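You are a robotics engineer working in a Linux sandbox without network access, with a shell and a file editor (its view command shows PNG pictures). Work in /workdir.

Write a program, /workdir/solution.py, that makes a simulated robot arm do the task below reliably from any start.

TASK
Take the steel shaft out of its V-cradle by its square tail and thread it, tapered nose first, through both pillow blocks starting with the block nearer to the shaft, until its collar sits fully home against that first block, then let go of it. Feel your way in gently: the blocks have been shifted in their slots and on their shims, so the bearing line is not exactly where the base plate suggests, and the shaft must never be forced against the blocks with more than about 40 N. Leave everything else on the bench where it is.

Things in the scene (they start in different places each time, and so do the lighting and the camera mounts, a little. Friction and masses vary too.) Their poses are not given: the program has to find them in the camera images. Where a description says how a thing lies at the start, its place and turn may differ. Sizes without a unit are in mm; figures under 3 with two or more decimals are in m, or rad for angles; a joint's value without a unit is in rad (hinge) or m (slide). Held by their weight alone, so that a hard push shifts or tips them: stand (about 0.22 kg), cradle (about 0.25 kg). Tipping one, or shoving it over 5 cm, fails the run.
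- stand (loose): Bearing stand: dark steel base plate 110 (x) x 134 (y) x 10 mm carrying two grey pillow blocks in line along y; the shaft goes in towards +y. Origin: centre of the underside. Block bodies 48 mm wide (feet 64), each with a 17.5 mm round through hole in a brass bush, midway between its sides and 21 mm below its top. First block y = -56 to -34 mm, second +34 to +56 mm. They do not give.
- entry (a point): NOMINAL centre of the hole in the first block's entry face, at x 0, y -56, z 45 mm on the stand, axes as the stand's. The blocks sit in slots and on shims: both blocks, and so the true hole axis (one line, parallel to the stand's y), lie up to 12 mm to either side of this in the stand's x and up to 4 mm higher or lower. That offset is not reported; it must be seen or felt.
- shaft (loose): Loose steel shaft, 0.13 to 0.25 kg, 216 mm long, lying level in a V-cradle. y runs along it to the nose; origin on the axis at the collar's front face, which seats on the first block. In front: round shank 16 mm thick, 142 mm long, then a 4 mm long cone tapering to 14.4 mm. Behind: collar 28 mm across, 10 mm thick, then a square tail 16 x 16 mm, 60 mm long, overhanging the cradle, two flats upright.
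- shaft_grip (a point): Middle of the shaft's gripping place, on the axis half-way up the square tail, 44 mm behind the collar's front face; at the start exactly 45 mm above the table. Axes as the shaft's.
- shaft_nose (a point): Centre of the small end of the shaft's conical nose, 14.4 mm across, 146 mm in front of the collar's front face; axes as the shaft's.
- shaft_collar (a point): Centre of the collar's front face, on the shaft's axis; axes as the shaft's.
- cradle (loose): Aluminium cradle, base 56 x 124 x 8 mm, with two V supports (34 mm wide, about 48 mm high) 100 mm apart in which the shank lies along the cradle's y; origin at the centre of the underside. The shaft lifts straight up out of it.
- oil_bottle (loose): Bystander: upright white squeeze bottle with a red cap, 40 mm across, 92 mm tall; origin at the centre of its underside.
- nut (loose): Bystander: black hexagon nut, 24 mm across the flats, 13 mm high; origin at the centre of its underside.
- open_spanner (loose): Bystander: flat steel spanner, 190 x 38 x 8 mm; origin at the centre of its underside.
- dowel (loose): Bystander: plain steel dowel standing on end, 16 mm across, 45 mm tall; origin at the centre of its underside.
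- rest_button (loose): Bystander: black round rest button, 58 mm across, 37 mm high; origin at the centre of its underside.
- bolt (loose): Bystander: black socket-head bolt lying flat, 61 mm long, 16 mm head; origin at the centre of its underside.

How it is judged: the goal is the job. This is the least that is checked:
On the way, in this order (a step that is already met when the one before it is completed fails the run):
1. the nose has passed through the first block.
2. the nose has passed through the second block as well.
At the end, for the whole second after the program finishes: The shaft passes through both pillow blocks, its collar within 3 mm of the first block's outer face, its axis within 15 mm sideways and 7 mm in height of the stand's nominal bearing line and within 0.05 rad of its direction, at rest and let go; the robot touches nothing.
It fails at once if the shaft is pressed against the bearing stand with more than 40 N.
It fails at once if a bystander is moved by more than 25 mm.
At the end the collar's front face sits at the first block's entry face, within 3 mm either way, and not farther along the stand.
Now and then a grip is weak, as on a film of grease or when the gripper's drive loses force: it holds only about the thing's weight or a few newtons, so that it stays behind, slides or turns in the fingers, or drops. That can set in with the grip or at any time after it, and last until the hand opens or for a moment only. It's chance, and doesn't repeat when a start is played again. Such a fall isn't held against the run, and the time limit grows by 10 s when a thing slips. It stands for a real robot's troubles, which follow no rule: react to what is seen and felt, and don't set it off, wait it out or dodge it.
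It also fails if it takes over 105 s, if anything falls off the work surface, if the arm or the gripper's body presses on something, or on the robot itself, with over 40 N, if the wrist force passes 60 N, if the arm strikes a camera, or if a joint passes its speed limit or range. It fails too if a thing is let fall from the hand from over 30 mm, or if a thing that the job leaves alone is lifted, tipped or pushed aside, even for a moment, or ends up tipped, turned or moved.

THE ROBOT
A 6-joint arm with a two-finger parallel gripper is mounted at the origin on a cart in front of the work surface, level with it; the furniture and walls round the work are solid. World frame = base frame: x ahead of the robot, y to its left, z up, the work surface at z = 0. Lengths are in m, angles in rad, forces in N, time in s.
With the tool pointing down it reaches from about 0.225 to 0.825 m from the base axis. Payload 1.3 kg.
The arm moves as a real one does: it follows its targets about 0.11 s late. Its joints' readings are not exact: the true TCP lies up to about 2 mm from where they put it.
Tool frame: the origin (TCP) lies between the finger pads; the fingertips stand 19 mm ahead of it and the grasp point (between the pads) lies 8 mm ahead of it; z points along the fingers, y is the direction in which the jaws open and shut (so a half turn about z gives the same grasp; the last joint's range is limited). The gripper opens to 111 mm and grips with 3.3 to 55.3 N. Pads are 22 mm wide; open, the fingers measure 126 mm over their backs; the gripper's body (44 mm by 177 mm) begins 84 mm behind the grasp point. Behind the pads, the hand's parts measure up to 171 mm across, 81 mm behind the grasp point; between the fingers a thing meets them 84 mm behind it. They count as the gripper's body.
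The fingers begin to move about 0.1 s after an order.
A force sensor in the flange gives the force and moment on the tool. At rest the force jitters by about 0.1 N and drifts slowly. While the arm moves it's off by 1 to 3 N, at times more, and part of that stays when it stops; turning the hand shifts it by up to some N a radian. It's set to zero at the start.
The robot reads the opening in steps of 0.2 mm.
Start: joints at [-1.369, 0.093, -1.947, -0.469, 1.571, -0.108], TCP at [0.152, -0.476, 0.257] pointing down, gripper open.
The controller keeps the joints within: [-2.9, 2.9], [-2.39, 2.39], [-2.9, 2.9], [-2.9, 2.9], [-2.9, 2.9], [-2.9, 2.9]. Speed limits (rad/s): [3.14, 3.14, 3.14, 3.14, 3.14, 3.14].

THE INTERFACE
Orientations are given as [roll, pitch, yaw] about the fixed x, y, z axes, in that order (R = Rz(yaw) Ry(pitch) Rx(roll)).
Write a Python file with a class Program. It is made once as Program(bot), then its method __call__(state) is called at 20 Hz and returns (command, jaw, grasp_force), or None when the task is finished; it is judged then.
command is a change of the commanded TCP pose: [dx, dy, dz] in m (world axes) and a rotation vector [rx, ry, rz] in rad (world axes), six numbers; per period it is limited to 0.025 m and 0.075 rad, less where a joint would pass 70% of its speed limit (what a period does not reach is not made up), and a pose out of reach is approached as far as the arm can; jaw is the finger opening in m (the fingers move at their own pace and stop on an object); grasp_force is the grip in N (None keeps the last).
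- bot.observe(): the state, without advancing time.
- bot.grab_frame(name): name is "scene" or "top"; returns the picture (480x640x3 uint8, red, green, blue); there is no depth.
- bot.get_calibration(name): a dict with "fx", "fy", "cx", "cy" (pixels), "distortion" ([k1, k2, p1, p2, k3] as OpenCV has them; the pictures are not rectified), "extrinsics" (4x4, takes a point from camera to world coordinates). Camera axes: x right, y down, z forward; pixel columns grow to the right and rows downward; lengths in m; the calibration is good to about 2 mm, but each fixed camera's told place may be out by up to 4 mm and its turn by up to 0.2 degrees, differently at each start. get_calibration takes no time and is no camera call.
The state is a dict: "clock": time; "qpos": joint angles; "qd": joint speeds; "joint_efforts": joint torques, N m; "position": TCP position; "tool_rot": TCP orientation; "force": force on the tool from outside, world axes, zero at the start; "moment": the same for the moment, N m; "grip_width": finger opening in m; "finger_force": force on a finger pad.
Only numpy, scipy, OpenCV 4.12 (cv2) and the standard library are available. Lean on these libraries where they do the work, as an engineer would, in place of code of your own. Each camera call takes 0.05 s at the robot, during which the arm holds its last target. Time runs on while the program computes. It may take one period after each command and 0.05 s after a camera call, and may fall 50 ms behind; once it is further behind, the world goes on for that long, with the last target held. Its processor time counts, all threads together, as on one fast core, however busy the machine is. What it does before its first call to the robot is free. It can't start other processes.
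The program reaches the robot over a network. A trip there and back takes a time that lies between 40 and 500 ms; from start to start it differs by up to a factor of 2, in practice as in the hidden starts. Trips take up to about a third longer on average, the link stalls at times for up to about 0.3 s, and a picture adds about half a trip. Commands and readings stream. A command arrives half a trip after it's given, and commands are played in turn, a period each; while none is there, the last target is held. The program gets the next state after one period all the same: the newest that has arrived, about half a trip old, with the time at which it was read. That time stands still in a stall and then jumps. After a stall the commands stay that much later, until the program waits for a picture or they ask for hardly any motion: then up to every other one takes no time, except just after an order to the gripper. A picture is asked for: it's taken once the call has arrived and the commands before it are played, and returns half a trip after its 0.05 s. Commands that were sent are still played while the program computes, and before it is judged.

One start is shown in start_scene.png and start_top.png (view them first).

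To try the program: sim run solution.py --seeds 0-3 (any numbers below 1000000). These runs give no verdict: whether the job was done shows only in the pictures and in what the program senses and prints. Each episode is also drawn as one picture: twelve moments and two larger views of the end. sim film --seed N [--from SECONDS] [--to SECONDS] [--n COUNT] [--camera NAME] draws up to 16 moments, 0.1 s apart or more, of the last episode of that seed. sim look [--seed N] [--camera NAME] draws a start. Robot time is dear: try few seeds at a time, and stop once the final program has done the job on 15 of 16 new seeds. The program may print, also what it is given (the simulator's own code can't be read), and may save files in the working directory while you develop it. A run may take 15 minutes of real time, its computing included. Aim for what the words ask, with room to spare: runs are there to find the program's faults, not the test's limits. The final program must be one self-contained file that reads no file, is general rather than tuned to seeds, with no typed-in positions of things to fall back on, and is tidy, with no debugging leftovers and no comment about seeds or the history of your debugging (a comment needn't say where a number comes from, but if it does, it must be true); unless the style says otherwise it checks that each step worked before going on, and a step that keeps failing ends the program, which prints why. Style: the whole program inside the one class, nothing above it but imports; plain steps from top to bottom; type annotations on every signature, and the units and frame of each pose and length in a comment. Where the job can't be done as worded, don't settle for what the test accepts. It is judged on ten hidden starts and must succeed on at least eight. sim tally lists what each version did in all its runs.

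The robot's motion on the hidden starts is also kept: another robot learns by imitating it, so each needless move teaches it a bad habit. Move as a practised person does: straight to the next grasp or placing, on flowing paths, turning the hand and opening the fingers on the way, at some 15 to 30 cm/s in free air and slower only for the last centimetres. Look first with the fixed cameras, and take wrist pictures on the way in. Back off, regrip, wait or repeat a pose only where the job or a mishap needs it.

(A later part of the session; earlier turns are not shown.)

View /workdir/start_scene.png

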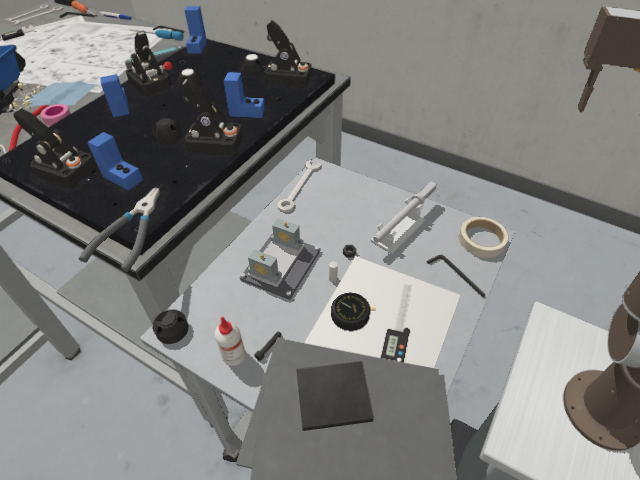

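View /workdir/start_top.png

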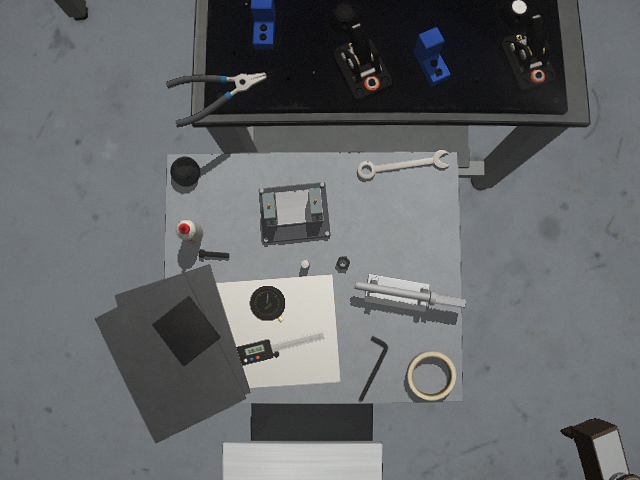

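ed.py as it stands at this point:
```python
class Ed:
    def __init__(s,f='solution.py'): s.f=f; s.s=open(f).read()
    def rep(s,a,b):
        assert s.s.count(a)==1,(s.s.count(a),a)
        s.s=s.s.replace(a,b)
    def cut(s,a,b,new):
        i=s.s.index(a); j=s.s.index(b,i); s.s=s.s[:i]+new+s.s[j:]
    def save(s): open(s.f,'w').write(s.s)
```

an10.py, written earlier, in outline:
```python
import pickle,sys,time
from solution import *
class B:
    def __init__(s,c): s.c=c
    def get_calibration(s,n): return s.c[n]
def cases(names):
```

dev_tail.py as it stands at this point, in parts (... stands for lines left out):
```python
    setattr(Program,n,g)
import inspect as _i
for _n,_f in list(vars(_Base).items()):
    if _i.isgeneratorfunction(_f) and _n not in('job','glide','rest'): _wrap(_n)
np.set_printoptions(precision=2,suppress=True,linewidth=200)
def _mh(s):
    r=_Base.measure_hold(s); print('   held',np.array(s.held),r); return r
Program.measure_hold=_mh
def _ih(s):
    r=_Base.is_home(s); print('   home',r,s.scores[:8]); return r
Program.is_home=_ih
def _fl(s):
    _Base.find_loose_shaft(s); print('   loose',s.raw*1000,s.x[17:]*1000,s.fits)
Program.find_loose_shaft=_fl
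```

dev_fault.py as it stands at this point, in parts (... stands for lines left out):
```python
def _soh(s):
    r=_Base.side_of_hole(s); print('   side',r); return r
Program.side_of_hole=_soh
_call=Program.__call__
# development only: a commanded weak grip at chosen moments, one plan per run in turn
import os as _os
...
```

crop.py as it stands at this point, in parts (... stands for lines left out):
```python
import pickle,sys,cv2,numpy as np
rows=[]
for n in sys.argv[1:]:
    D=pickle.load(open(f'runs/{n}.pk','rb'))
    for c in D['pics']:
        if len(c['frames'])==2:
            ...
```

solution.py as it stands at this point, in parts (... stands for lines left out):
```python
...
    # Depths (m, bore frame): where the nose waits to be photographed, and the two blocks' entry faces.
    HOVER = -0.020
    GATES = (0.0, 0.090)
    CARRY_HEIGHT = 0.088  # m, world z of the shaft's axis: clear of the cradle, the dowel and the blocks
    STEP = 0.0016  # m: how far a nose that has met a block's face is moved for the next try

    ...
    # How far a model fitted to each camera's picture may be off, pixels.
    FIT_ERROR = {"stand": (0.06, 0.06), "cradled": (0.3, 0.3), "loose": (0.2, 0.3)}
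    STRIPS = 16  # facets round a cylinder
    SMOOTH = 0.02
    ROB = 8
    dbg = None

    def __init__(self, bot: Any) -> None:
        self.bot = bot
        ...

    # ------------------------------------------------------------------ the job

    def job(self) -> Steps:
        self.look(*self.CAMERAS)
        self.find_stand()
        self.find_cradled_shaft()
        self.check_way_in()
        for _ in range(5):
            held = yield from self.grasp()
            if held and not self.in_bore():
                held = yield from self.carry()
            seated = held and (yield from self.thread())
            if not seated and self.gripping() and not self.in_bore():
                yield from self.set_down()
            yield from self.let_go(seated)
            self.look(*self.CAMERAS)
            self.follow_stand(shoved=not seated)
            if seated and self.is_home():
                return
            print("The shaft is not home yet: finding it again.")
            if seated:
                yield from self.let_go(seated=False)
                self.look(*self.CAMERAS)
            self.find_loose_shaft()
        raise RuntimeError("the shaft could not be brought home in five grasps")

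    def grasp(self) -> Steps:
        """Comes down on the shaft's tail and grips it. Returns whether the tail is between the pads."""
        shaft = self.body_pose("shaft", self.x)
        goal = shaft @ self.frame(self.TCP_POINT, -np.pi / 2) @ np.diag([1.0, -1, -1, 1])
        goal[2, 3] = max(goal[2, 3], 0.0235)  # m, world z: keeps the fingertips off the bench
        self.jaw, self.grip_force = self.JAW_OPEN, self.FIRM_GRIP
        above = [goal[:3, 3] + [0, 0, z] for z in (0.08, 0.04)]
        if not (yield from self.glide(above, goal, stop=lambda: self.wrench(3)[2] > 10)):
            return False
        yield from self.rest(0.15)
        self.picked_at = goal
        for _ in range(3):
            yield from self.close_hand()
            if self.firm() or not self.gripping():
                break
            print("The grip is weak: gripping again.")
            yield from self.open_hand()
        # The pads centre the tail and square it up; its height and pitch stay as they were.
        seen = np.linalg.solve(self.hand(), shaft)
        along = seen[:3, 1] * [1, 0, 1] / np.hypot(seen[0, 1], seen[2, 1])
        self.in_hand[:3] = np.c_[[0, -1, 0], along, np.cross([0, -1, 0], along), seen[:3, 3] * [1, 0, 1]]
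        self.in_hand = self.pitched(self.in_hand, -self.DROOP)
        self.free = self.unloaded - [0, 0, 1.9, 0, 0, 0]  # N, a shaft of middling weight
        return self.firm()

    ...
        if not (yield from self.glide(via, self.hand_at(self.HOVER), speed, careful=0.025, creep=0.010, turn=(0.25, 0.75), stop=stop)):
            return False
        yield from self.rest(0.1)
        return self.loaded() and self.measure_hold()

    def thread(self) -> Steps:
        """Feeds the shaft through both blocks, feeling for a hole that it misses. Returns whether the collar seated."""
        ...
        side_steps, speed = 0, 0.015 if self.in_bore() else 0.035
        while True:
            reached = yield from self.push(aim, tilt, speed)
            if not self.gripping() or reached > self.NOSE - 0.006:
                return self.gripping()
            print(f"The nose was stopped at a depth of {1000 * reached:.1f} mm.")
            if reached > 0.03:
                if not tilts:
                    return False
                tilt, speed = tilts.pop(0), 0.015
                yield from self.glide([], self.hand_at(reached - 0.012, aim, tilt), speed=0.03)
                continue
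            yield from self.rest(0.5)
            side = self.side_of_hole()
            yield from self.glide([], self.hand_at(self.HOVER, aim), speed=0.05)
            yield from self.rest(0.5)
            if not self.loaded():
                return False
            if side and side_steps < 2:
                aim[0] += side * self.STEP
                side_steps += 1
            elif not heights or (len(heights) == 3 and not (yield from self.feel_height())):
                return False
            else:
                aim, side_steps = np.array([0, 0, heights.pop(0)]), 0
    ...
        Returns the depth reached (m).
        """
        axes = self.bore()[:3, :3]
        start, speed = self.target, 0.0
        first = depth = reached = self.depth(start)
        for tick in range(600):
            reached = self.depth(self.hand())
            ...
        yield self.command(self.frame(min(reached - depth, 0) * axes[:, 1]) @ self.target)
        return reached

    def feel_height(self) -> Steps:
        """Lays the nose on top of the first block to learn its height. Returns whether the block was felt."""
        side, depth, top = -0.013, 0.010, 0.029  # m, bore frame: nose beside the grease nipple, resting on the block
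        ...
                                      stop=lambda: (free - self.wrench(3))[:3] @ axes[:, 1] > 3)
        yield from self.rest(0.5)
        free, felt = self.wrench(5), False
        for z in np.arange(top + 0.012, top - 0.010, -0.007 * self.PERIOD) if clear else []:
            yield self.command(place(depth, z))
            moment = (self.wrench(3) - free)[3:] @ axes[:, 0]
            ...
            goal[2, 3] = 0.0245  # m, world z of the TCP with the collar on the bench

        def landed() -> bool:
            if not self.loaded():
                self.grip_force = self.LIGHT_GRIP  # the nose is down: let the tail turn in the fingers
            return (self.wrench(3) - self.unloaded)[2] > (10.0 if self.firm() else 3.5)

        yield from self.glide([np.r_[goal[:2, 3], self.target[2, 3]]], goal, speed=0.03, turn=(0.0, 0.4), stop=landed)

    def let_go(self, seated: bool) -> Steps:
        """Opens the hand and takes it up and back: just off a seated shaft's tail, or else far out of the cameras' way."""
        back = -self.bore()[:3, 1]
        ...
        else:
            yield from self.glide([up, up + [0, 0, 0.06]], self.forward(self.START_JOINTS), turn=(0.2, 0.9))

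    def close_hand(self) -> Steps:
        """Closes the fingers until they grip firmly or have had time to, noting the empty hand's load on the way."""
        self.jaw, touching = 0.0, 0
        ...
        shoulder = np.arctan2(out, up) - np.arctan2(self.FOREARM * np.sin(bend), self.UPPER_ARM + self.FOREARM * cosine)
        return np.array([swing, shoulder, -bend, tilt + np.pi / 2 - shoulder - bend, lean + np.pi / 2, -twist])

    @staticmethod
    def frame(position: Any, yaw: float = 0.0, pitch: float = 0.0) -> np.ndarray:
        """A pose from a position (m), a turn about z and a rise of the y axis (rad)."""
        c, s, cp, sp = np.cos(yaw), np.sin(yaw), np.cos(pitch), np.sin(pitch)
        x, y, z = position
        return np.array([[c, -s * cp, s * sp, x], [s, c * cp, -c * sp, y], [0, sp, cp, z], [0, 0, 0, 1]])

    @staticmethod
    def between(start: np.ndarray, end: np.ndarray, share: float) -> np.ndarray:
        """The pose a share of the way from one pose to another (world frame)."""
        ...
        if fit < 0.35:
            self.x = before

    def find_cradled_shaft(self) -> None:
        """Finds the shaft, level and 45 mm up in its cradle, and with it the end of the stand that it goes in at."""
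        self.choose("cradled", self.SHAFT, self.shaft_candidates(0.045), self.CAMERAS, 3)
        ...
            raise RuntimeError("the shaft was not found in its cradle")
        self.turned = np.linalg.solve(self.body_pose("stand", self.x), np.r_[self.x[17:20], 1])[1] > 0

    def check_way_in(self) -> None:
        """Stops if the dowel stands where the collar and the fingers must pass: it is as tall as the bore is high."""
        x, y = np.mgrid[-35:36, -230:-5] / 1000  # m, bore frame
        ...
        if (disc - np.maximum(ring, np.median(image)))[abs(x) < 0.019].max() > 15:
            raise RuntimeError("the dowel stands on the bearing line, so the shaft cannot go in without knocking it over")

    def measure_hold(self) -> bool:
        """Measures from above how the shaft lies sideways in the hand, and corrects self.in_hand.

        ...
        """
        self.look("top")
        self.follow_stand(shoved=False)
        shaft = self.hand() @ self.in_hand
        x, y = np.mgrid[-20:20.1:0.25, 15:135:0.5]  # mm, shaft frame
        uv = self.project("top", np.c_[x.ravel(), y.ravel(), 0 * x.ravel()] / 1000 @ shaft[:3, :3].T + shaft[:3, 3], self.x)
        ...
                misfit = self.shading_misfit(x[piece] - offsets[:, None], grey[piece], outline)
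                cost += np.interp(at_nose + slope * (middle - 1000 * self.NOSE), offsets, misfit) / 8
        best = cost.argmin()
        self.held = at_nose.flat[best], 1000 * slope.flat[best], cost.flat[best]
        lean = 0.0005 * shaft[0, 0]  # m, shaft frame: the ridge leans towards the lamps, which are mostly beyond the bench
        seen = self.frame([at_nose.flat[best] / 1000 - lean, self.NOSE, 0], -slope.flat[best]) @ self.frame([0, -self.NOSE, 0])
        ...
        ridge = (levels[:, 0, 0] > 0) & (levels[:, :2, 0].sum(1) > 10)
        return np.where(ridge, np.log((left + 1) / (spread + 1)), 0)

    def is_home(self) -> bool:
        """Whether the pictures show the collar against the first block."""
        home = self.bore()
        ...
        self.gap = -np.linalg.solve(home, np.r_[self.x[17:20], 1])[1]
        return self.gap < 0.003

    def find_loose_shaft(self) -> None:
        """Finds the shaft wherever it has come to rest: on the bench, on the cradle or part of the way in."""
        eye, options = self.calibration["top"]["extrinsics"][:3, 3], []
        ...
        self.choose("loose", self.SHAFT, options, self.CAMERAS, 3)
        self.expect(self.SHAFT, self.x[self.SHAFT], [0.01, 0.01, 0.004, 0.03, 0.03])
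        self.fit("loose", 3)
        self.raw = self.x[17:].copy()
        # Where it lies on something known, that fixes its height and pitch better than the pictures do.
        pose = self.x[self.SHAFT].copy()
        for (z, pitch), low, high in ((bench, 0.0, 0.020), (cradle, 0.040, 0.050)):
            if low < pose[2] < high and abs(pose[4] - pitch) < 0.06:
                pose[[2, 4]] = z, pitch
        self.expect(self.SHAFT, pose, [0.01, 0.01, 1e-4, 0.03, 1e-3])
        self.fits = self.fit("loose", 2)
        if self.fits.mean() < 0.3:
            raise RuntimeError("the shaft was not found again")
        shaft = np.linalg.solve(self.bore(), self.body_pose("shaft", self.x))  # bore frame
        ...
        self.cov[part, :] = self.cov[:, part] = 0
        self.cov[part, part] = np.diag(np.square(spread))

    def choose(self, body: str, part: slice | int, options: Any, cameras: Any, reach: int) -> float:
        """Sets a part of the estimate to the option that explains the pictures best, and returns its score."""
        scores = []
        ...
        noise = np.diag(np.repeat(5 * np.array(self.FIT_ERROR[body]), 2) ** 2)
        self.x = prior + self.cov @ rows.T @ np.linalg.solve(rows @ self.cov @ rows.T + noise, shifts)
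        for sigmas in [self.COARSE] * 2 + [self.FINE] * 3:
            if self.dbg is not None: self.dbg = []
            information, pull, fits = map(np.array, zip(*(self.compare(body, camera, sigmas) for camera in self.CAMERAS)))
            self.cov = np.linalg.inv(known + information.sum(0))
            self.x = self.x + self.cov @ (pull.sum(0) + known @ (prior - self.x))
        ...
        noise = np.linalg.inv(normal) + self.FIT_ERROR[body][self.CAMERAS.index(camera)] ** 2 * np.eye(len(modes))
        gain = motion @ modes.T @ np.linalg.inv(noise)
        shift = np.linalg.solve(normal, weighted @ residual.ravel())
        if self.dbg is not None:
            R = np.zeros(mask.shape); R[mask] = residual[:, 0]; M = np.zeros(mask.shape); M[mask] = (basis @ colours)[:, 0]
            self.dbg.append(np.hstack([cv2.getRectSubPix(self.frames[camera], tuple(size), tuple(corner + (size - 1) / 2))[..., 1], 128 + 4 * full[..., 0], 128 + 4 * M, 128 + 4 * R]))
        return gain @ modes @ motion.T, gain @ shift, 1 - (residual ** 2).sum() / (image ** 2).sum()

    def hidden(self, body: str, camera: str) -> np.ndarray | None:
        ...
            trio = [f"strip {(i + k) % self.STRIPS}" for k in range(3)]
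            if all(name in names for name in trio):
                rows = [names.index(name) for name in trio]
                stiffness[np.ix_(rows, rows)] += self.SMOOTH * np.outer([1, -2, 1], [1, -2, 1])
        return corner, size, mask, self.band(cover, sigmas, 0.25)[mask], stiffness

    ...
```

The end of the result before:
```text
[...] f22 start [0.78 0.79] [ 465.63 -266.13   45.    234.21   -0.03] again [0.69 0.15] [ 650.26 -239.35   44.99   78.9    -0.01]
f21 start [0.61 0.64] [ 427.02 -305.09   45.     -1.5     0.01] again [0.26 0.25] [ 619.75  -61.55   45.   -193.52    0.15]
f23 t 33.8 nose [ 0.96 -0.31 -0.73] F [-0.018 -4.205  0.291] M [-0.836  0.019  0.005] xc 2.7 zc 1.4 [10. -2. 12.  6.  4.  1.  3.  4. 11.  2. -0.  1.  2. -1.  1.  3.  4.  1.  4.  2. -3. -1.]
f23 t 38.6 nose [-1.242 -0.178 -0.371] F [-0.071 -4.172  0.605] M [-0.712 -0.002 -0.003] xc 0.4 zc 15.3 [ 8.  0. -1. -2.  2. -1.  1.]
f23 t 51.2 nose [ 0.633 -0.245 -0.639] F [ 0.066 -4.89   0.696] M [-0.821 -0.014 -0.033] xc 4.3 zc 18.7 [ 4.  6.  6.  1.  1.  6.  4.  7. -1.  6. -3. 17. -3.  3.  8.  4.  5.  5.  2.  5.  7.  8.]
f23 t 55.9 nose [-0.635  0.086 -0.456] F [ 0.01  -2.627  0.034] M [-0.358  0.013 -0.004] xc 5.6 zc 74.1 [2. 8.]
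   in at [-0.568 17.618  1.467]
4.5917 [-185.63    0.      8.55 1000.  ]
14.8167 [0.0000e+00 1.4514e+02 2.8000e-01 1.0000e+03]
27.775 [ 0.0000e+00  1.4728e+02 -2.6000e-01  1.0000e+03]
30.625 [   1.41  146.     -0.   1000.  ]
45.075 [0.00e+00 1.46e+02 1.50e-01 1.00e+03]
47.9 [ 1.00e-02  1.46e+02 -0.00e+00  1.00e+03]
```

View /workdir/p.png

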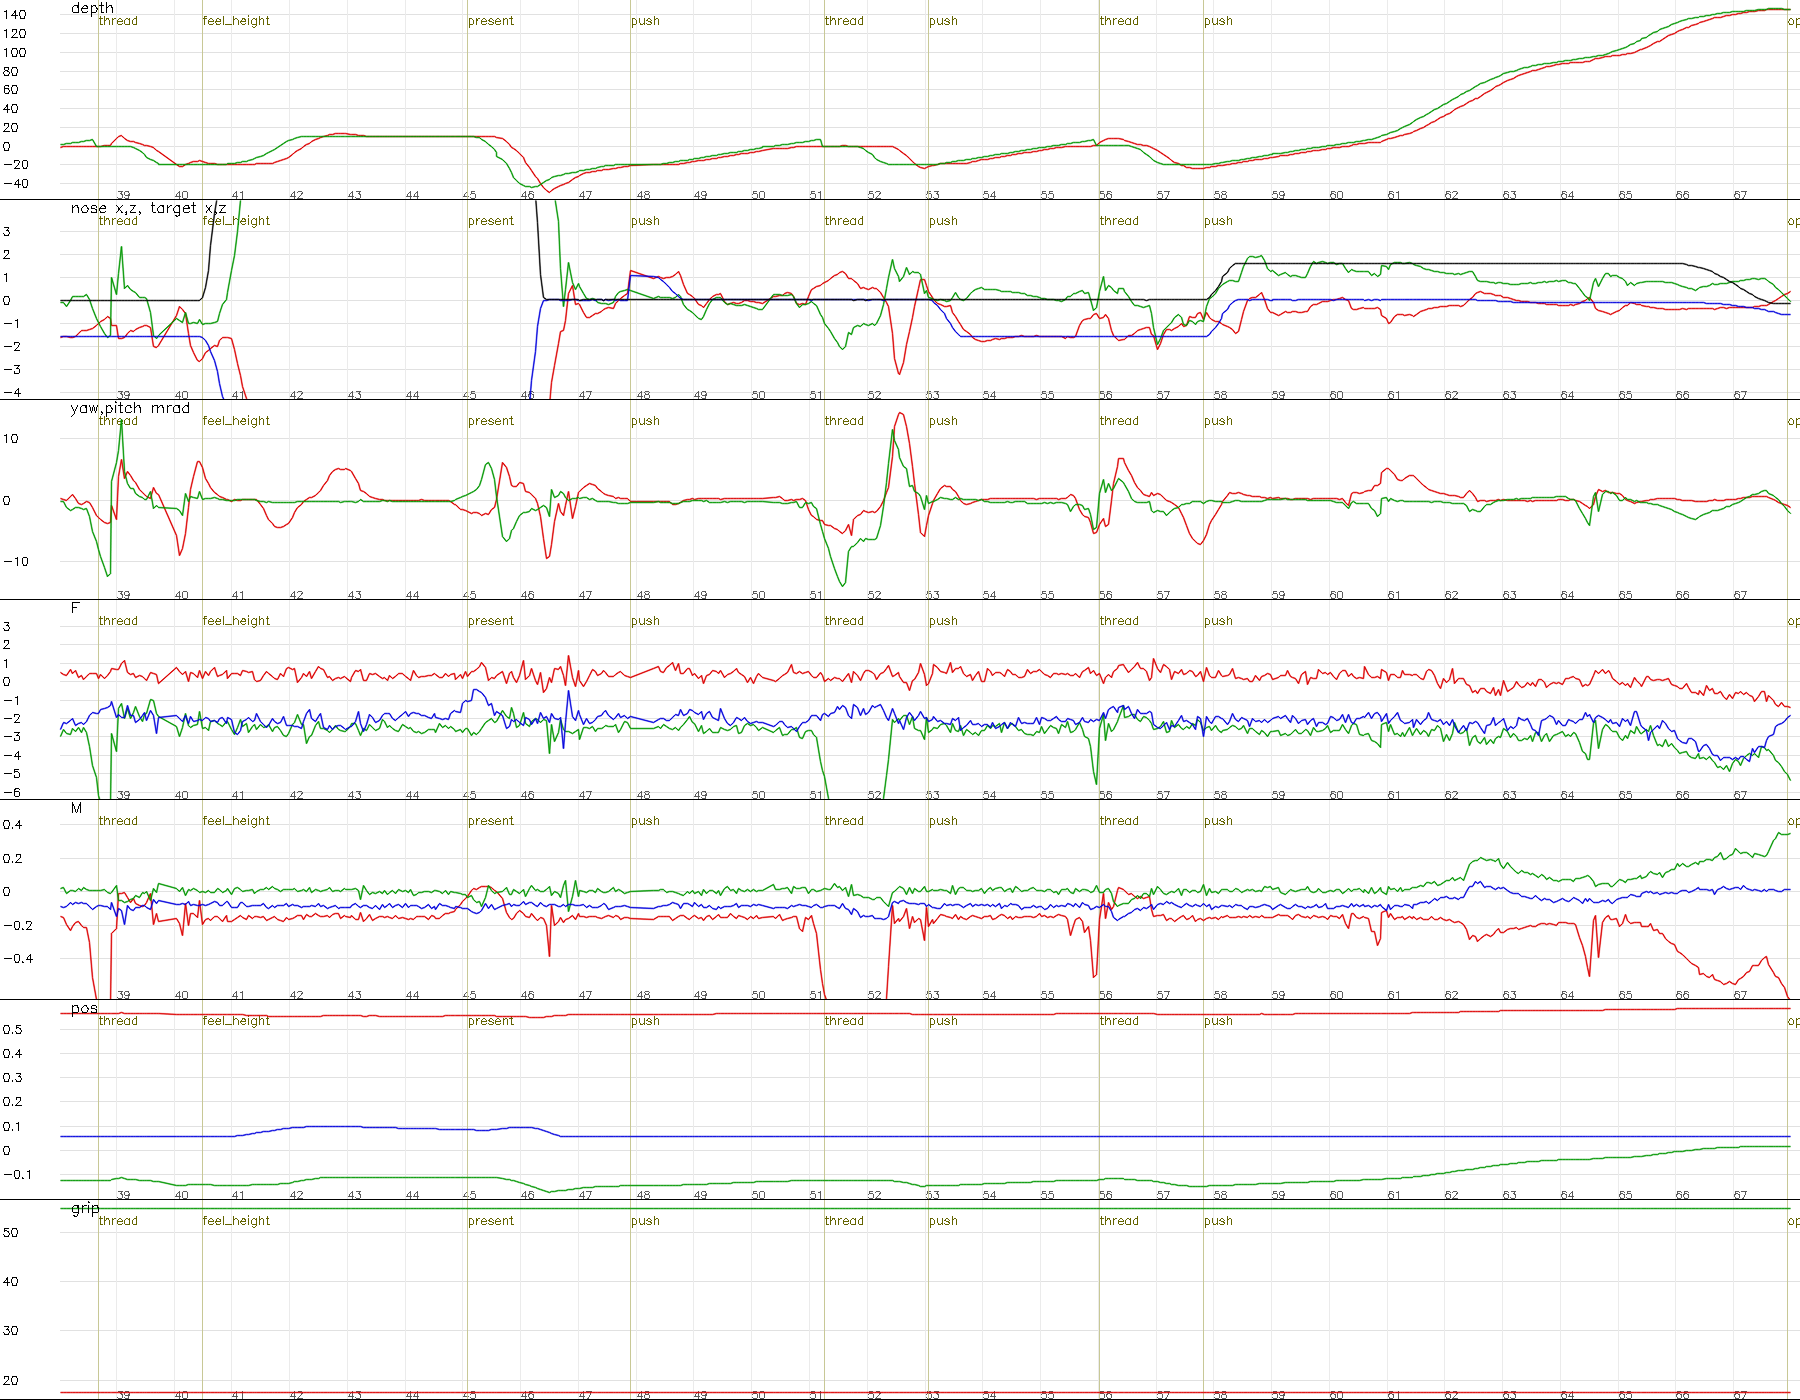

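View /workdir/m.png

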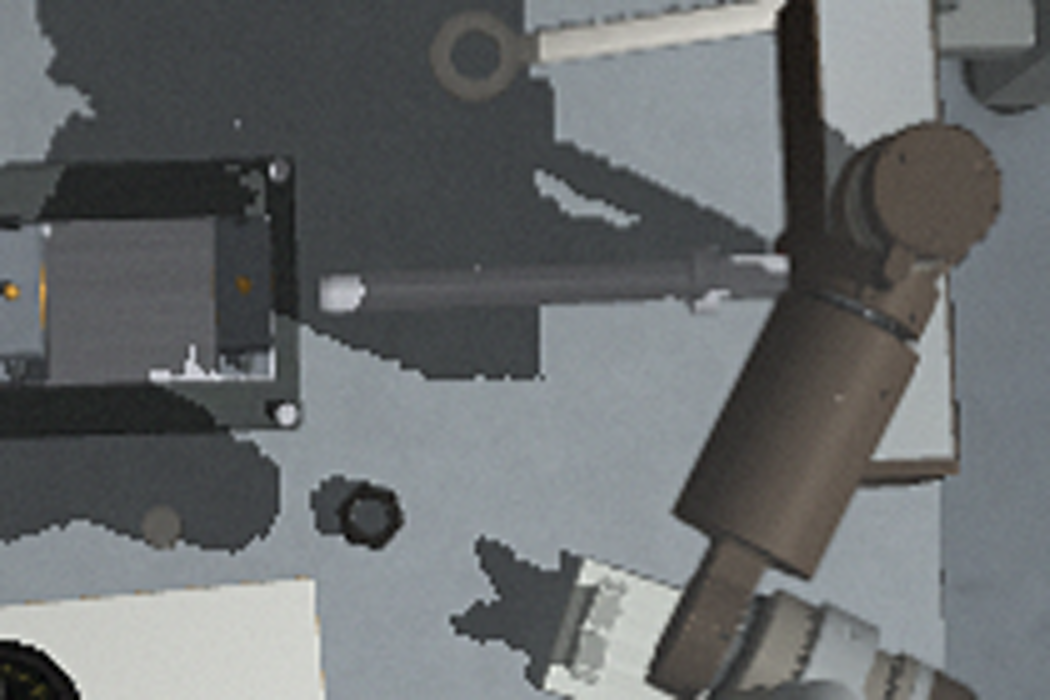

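```bash
cd /workdir && cp solution.py v3.py && export OMP_NUM_THREADS=1 OPENBLAS_NUM_THREADS=1 && python3 - <<'E'
from ed import Ed
e=Ed()
e.cut('    def job(self)','        # The pads centre','''    def job(self) -> Steps:
        self.look(*self.CAMERAS)
        self.find_stand()
        if self.find_cradled_shaft().mean() < 0.35:
            raise RuntimeError("the shaft was not found in its cradle")
        self.turned = np.linalg.solve(self.body_pose("stand", self.x), np.r_[self.x[17:20], 1])[1] > 0
        self.check_way_in()
        for _ in range(6):
            held = yield from self.grasp()
            if held and not self.in_bore():
                held = yield from self.carry()
            seated = held and (yield from self.thread())
            if seated:
                yield from self.let_go()
                self.look(*self.CAMERAS)
                self.follow_stand(shoved=False)
                if not self.gap_seen():
                    return
            elif self.gripping() and not self.in_bore():
                barely_moved = np.linalg.norm((self.target - self.picked_at)[:3, 3]) < 0.015
                yield from self.set_down()
                if barely_moved:
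                    print("The grip is weak: gripping again.")
                    yield from self.open_hand()
                    continue
            print("The shaft is not home yet: finding it again.")
            yield from self.stand_back()
            self.look(*self.CAMERAS)
            self.follow_stand(shoved=True)
            self.find_shaft_again()
            if np.linalg.norm(self.x[17:20] - self.bore()[:3, 3]) < 0.0015:
                return
        raise RuntimeError("the shaft could not be brought home in six grasps")

    def grasp(self) -> Steps:
        """Comes down on the shaft's tail and grips it. Returns whether the grip is firm."""
        shaft = self.body_pose("shaft", self.x)
        goal = shaft @ self.frame(self.TCP_POINT, -np.pi / 2) @ np.diag([1.0, -1, -1, 1])  # TCP, world frame
        goal[2, 3] = max(goal[2, 3], 0.0235)  # m, world z: keeps the fingertips off the bench
        self.jaw, self.grip_force, self.picked_at = self.JAW_OPEN, self.FIRM_GRIP, goal
        if np.linalg.norm((goal - self.target)[:3, 3]) > 0.02:
            above = [goal[:3, 3] + [0, 0, z] for z in (0.08, 0.04)]  # m, world frame
            if not (yield from self.glide(above, goal, stop=lambda: self.wrench(3)[2] > 10)):
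                return False
        yield from self.rest(0.15)
        yield from self.close_hand()
''')
e.rep('''        return self.loaded() and self.measure_hold()
''','''        if not self.loaded():
            return False
        self.look("top")
        self.follow_stand(shoved=False)
        self.measure_hold()
        return True
''')
e.cut('            if not self.gripping() or reached > self.NOSE - 0.006:','            side = self.side_of_hole()','''            if not self.gripping() or reached > self.NOSE - 0.006:
                return self.gripping() and reached < self.NOSE + self.OVERRUN
            print(f"The nose was stopped at a depth of {1000 * reached:.1f} mm.")
            if reached > 0.03:
                if not tilts or not self.firm():
                    return False
                tilt, speed = tilts.pop(0), 0.015
                yield from self.glide([], self.hand_at(reached - 0.012, aim, tilt), speed=0.03)
                continue
''')
e.cut('        start, speed = self.target, 0.0\n','    def feel_height','''        start, speed, drag, leaning = self.target, 0.0, 0.0, 0
        first = depth = reached = self.depth(start)
        for tick in range(600):
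            reached = self.depth(self.hand())
            face = next((gate for gate in self.GATES if reached < gate + 0.003), self.NOSE)  # depth of the next contact
            if reached < -0.005:
                self.free = self.wrench(12)
            force = (self.wrench(5) - self.free)[:3] @ axes  # N, bore frame
            if reached < face - 0.005:
                drag = np.clip(-force[1], 0, 2.4)
            stopped = (self.free - self.wrench(3))[:3] @ axes[:, 1] > (drag + 1.6 if reached > face - 0.005 else 4.0)
            # A nose that is nearly right slides in over its cone when it is leant on for a moment.
            leaning += stopped
            blocked = stopped and (face == self.NOSE or leaning > 12)
            slipped = not self.gripping() or (reached < -0.003 and not self.loaded())
            if blocked or slipped or reached > self.NOSE + self.OVERRUN:
                break
            if reached > 0.002:
                aim += np.clip(0.001 * (force - np.clip(force, -0.6, 0.6)), -0.002, 0.002) * [1, 0, 1] * self.PERIOD
            # The base joint coasts through its backlash on any but the gentlest braking, so speed changes slowly.
            creep = 0.005 if face == self.NOSE else 0.009
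            limit = np.sqrt(creep ** 2 + 2 * 0.02 * max(face - 0.003 - depth, 0))
            limit = min(limit, 0.010 if face == 0 or -force[1] > 1.2 else top_speed)
            speed = min(limit, speed + 0.03 * self.PERIOD)
            depth = min(depth, reached) if stopped else max(depth, reached) + speed * self.PERIOD
            begun = self.frame((depth - first) * axes[:, 1]) @ start
            yield self.command(self.between(begun, self.hand_at(depth, aim, tilt), self.ease(tick / 12)))
        yield self.command(self.frame(min(reached - depth, 0) * axes[:, 1]) @ self.target)
        return reached

''')
e.rep('np.arange(top + 0.012, top - 0.010,','np.arange(top + 0.012, top - 0.016,')
e.rep('return (self.wrench(3) - self.unloaded)[2] > (10.0 if self.firm() else 3.5)','return not self.gripping() or (self.wrench(3) - self.unloaded)[2] > (10.0 if self.firm() else 3.5)')
e.cut('    def let_go(','    def close_hand','''    def let_go(self) -> Steps:
        """Opens the hand and takes it up and back, just off the seated shaft's tail."""
        back = -self.bore()[:3, 1]
        # Opening frees the strain with which the arm leans on the collar; drawing back then keeps the hand still.
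        yield from self.open_hand(0.012 * back)
        up = self.target[:3, 3] + [0, 0, 0.06]  # m, world frame
        yield from self.glide([up], self.frame([-0.02, 0, 0.08] + 0.08 * back) @ self.target)

    def stand_back(self) -> Steps:
        """Opens the hand and takes it, and its shadow, out of the cameras' way."""
        yield from self.open_hand()
        up = [self.target[:3, 3] + [0, 0, z] for z in (0.06, 0.12)]  # m, world frame
        yield from self.glide(up, self.forward(self.START_JOINTS), turn=(0.2, 0.9))

''')
e.rep('''    CARRY_HEIGHT =''','''    OVERRUN = 0.023  # m: a slipping hand may run this far past the seat before its fingers must have met the collar
    CARRY_HEIGHT =''')
e.cut('    def find_cradled_shaft','    def check_way_in','''    def find_cradled_shaft(self) -> np.ndarray:
        """Finds the shaft, level and 45 mm up in its cradle. Returns how well that explains each picture."""
        self.choose("cradled", self.SHAFT, self.shaft_candidates(0.045), self.CAMERAS, 3)
        self.expect(self.SHAFT, self.x[self.SHAFT], [0.05, 0.05, 1e-4, 0.03, 1e-3])
        return self.fit("cradled", 3)

    def find_shaft_again(self) -> None:
        """Finds the shaft after a mishap: back in its cradle, or else loose."""
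        before = self.x.copy(), self.cov.copy()
        if self.find_cradled_shaft().min() < 0.35:
            self.x, self.cov = before
            self.find_loose_shaft()

''')
e.cut('    def measure_hold','        shaft = self.hand() @ self.in_hand','''    def measure_hold(self) -> None:
        """Measures from above how the shaft lies sideways in the hand, and corrects self.in_hand if it shows clearly.

        Its shadow often hugs one side, so its line is taken mainly from the shading across the shank.
        """
''')
e.cut('        self.held = ','    @staticmethod\n    def shading_misfit','''        if cost.flat[best] < -0.8:
            lean = 0.0005 * shaft[0, 0]  # m, shaft frame: the ridge leans towards the lamps, mostly beyond the bench
            nose = self.frame([at_nose.flat[best] / 1000 - lean, self.NOSE, 0], -slope.flat[best])  # shaft frame
            self.in_hand = self.in_hand @ nose @ self.frame([0, -self.NOSE, 0])

''')
e.cut('    def is_home','    def find_loose_shaft','''    def gap_seen(self) -> bool:
        """Whether the pictures clearly show the collar short of the block. In the hand's shadow they may show nothing."""
        gaps = np.arange(0, 0.03, 0.002)  # m, along the bore
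        options = [self.numbers(self.bore() @ self.frame([0, -gap, 0])) for gap in gaps]
        scores = self.choose("loose", self.SHAFT, options, self.CAMERAS, 0)
        return gaps[scores.argmax()] > 0.003 and scores.max() > max(0.35, 1.05 * scores[0])

''')
e.rep('        self.raw = self.x[17:].copy()\n','')
e.rep('''        self.fits = self.fit("loose", 2)
        if self.fits.mean() < 0.3:''','''        if self.fit("loose", 2).mean() < 0.3:''')
e.cut('    def choose(','    def fit(','''    def choose(self, body: str, part: slice | int, options: Any, cameras: Any, reach: int) -> np.ndarray:
        """Sets a part of the estimate to the option that explains the pictures best. Returns every option's score."""
        scores = np.zeros(len(options))
        for i, option in enumerate(options):
            self.x[part] = option
            scores[i] = np.mean([self.slide(body, camera, reach)[0] for camera in cameras])
        self.x[part] = options[scores.argmax()]
        return scores

''')
e.rep('            if self.dbg is not None: self.dbg = []\n','')
e.cut('        if self.dbg is not None:\n','        return gain @ modes','')
e.rep('''    SMOOTH = 0.02
    ROB = 8
    dbg = None
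''','''    EVEN_SHADING = 0.02  # weight of the penalty on uneven shading round a cylinder
    MISMATCH = 8.0  # grey levels: a place that is this far off the model counts half
''')
e.rep('self.ROB','self.MISMATCH'); e.rep('self.SMOOTH','self.EVEN_SHADING')
e.save()
e=Ed('dev_tail.py')
e.s=e.s[:e.s.index('def _mh(s)')]+'''def _mh(s):
    a=s.in_hand.copy(); _Base.measure_hold(s); print('   held',(np.linalg.solve(a,s.in_hand)@[0,.146,0,1])[:1]*1000)
Program.measure_hold=_mh
def _ch(s,*a):
    s.scores=_Base.choose(s,*a); return s.scores
Program.choose=_ch
def _fit(s,*a):
    s.fits=_Base.fit(s,*a); return s.fits
Program.fit=_fit
def _ih(s):
    r=_Base.gap_seen(s); print('   gap',r,s.scores[:8]); return r
Program.gap_seen=_ih
def _fl(s):
    _Base.find_shaft_again(s); print('   again',s.x[17:]*1000,s.fits)
Program.find_shaft_again=_fl
def _soh(s):
    r=_Base.side_of_hole(s); print('   side',r); return r
Program.side_of_hole=_soh
'''
e.s=e.s.replace("('job','glide','rest')","('job','glide','rest','close_hand','open_hand')")
e.save()
e=Ed('dev_fault.py'); e.s=e.s[e.s.index('_call=Program'):]; e.save()
E
cat > an29.py <<'E'
from an10 import *
import glob
for n in ['c%d'%i for i in range(16)]+['d16','d17','f18','f19','f20','f21','f22','f23']:
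    D=pickle.load(open(f'runs/{n}.pk','rb')); P=[c for c in D['pics'] if len(c['frames'])==2]
    p=Program(B(D['cal'])); p.frames=P[0]['frames']; F=[]; S=[]
    f=p.fit; p.fit=lambda *a:(F.append(f(*a)),F[-1])[1]; ch=p.choose; p.choose=lambda *a:(S.append(ch(*a)),S[-1])[1]
    p.find_stand(); p.find_cradled_shaft()
    try: p.check_way_in(); w=''
    except RuntimeError: w='DOWEL'
    ref=D['pics'][1]['x'][:22] if len(D['pics'])>1 else p.x
    print(n,F[0],F[1],S[1],'dx',((p.x-ref)[12:21]*1000).round(1),w)
    if n[0]=='f':
        for c in P[1:]:
            if np.linalg.norm(c['state']['position'][:2]-[.152,-.476])<.08:
                p.frames=c['frames']; p.follow_stand(True); p.find_shaft_again(); print('     again',p.x[17:]*1000,F[-1],'to bore %.1f'%(1000*np.linalg.norm(p.x[17:20]-p.bore()[:3,3])))
            else:
                p.frames=c['frames']; p.follow_stand(False); print('     gap',p.gap_seen(),S[-1][:5])
E
python3 an29.py
```

```text
c0 [0.77 0.89] [0.76 0.55] [0.66 0.32 0.14] dx [-0.  -0.   0.2 -0.  -0.   0.  -0.   0.   0.2] 
c1 [0.8  0.83] [0.57 0.57] [0.48 0.29 0.18] dx [ 0.   0.  -0.  -0.   0.  -0.   0.1  0.   0.4] 
c2 [0.73 0.82] [0.67 0.55] [0.58 0.18 0.32] dx [-0. -0.  0. -0.  0.  0. -0. -0.  0.] 
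c3 [0.93 0.94] [0.77 0.71] [0.77 0.31 0.16] dx [-0.  0.  0.  0. -0.  0.  0.  0.  0.] 
c4 [0.9  0.95] [0.83 0.65] [0.74 0.23 0.26] dx [-0. -0. -0. -0.  0.  0. -0. -0. -0.] 
c5 [0.84 0.89] [0.69 0.65] [0.68 0.27 0.15] dx [-0.  0.  0. -0.  0.  0.  0.  0.  0.] 
c6 [0.9  0.93] [0.72 0.67] [0.69 0.31 0.18] dx [ 0. -0. -0. -0.  0.  0. -0. -0.  0.] 
c7 [0.91 0.93] [0.73 0.64] [0.71 0.23 0.39] dx [ 0.  0. -0. -0.  0. -0.  0. -0. -0.] 
c8 [0.88 0.93] [0.83 0.65] [0.71 0.23 0.32] dx [0. 0. 0. 0. 0. 0. 0. 0. 0.] 
c9 [0.87 0.9 ] [0.7  0.73] [0.4  0.15 0.18] dx [0. 0. 0. 0. 0. 0. 0. 0. 0.] 
c10 [0.81 0.87] [0.65 0.57] [0.5  0.4  0.35] dx [0. 0. 0. 0. 0. 0. 0. 0. 0.] 
c11 [0.7  0.72] [0.63 0.66] [0.57 0.13 0.19] dx [0. 0. 0. 0. 0. 0. 0. 0. 0.] 
c12 [0.94 0.92] [0.78 0.74] [0.71 0.34 0.16] dx [0. 0. 0. 0. 0. 0. 0. 0. 0.] 
c13 [0.91 0.9 ] [0.65 0.72] [0.7  0.23 0.29] dx [0. 0. 0. 0. 0. 0. 0. 0. 0.] 
c14 [0.79 0.83] [0.66 0.52] [0.54 0.21 0.21] dx [0. 0. 0. 0. 0. 0. 0. 0. 0.] 
c15 [0.89 0.92] [0.77 0.71] [0.76 0.29 0.32] dx [0. 0. 0. 0. 0. 0. 0. 0. 0.] 
d16 [0.83 0.92] [0.7  0.66] [0.66 0.28 0.25] dx [0. 0. 0. 0. 0. 0. 0. 0. 0.] 
d17 [0.85 0.92] [0.56 0.61] [0.52 0.28 0.17] dx [0. 0. 0. 0. 0. 0. 0. 0. 0.] 
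f18 [0.87 0.91] [0.75 0.53] [0.62 0.15 0.33] dx [0. 0. 0. 0. 0. 0. 0. 0. 0.] 
     again [ 418.71 -280.82   45.   -553.06    0.03] [0.74 0.5 ] to bore 323.9
f19 [0.84 0.86] [0.72 0.7 ] [0.73 0.3  0.18] dx [0. 0. 0. 0. 0. 0. 0. 0. 0.] DOWEL
     again [ 576.44 -193.6    25.   -362.17 -124.48] [0.75 0.65] to bore 179.3
     gap False [0.67 0.64 0.59 0.55 0.51]
f20 [0.67 0.7 ] [0.52 0.52] [0.52 0.13 0.23] dx [0. 0. 0. 0. 0. 0. 0. 0. 0.] 
     again [ 422.33 -282.55   45.   -352.81    0.06] [0.51 0.51] to bore 288.6
     gap False [0.14 0.14 0.13 0.12 0.12]
     again [597.31 -53.43  42.43   9.83   0.  ] [0.74 0.67] to bore 0.9
     gap False [0.13 0.12 0.13 0.12 0.12]
     again [597.78 -53.63  42.55   9.7    0.  ] [0.75 0.71] to bore 1.0
     gap False [0.15 0.14 0.14 0.13 0.13]
     again [598.26 -53.62  42.64   9.85   0.  ] [0.73 0.71] to bore 0.9
     gap False [0.14 0.14 0.14 0.12 0.11]
     again [597.34 -53.59  42.74  10.88   0.  ] [0.77 0.72] to bore 0.7
f21 [0.77 0.84] [0.61 0.64] [0.63 0.25 0.15] dx [0. 0. 0. 0. 0. 0. 0. 0. 0.] 
     again [ 621.09  -62.03   42.97 -157.34  114.23] [0.75 0.82] to bore 57.5
     gap False [0.47 0.44 0.41 0.39 0.36]
f22 [0.84 0.89] [0.78 0.79] [0.8  0.24 0.38] dx [0. 0. 0. 0. 0. 0. 0. 0. 0.] 
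     again [ 654.89 -242.79   13.99   70.08  -42.02] [0.88 0.77] to bore 170.2
     gap False [0.69 0.66 0.61 0.59 0.56]
f23 [0.78 0.8 ] [0.72 0.58] [0.57 0.27 0.35] dx [0. 0. 0. 0. 0. 0. 0. 0. 0.] 
     again [ 468.3  -257.81   45.     65.71   -0.13] [0.71 0.59] to bore 340.6
     again [ 570.44 -227.41   14.    -17.11  -41.99] [0.82 0.69] to bore 287.3
     gap False [0.46 0.46 0.43 0.41 0.37]
```

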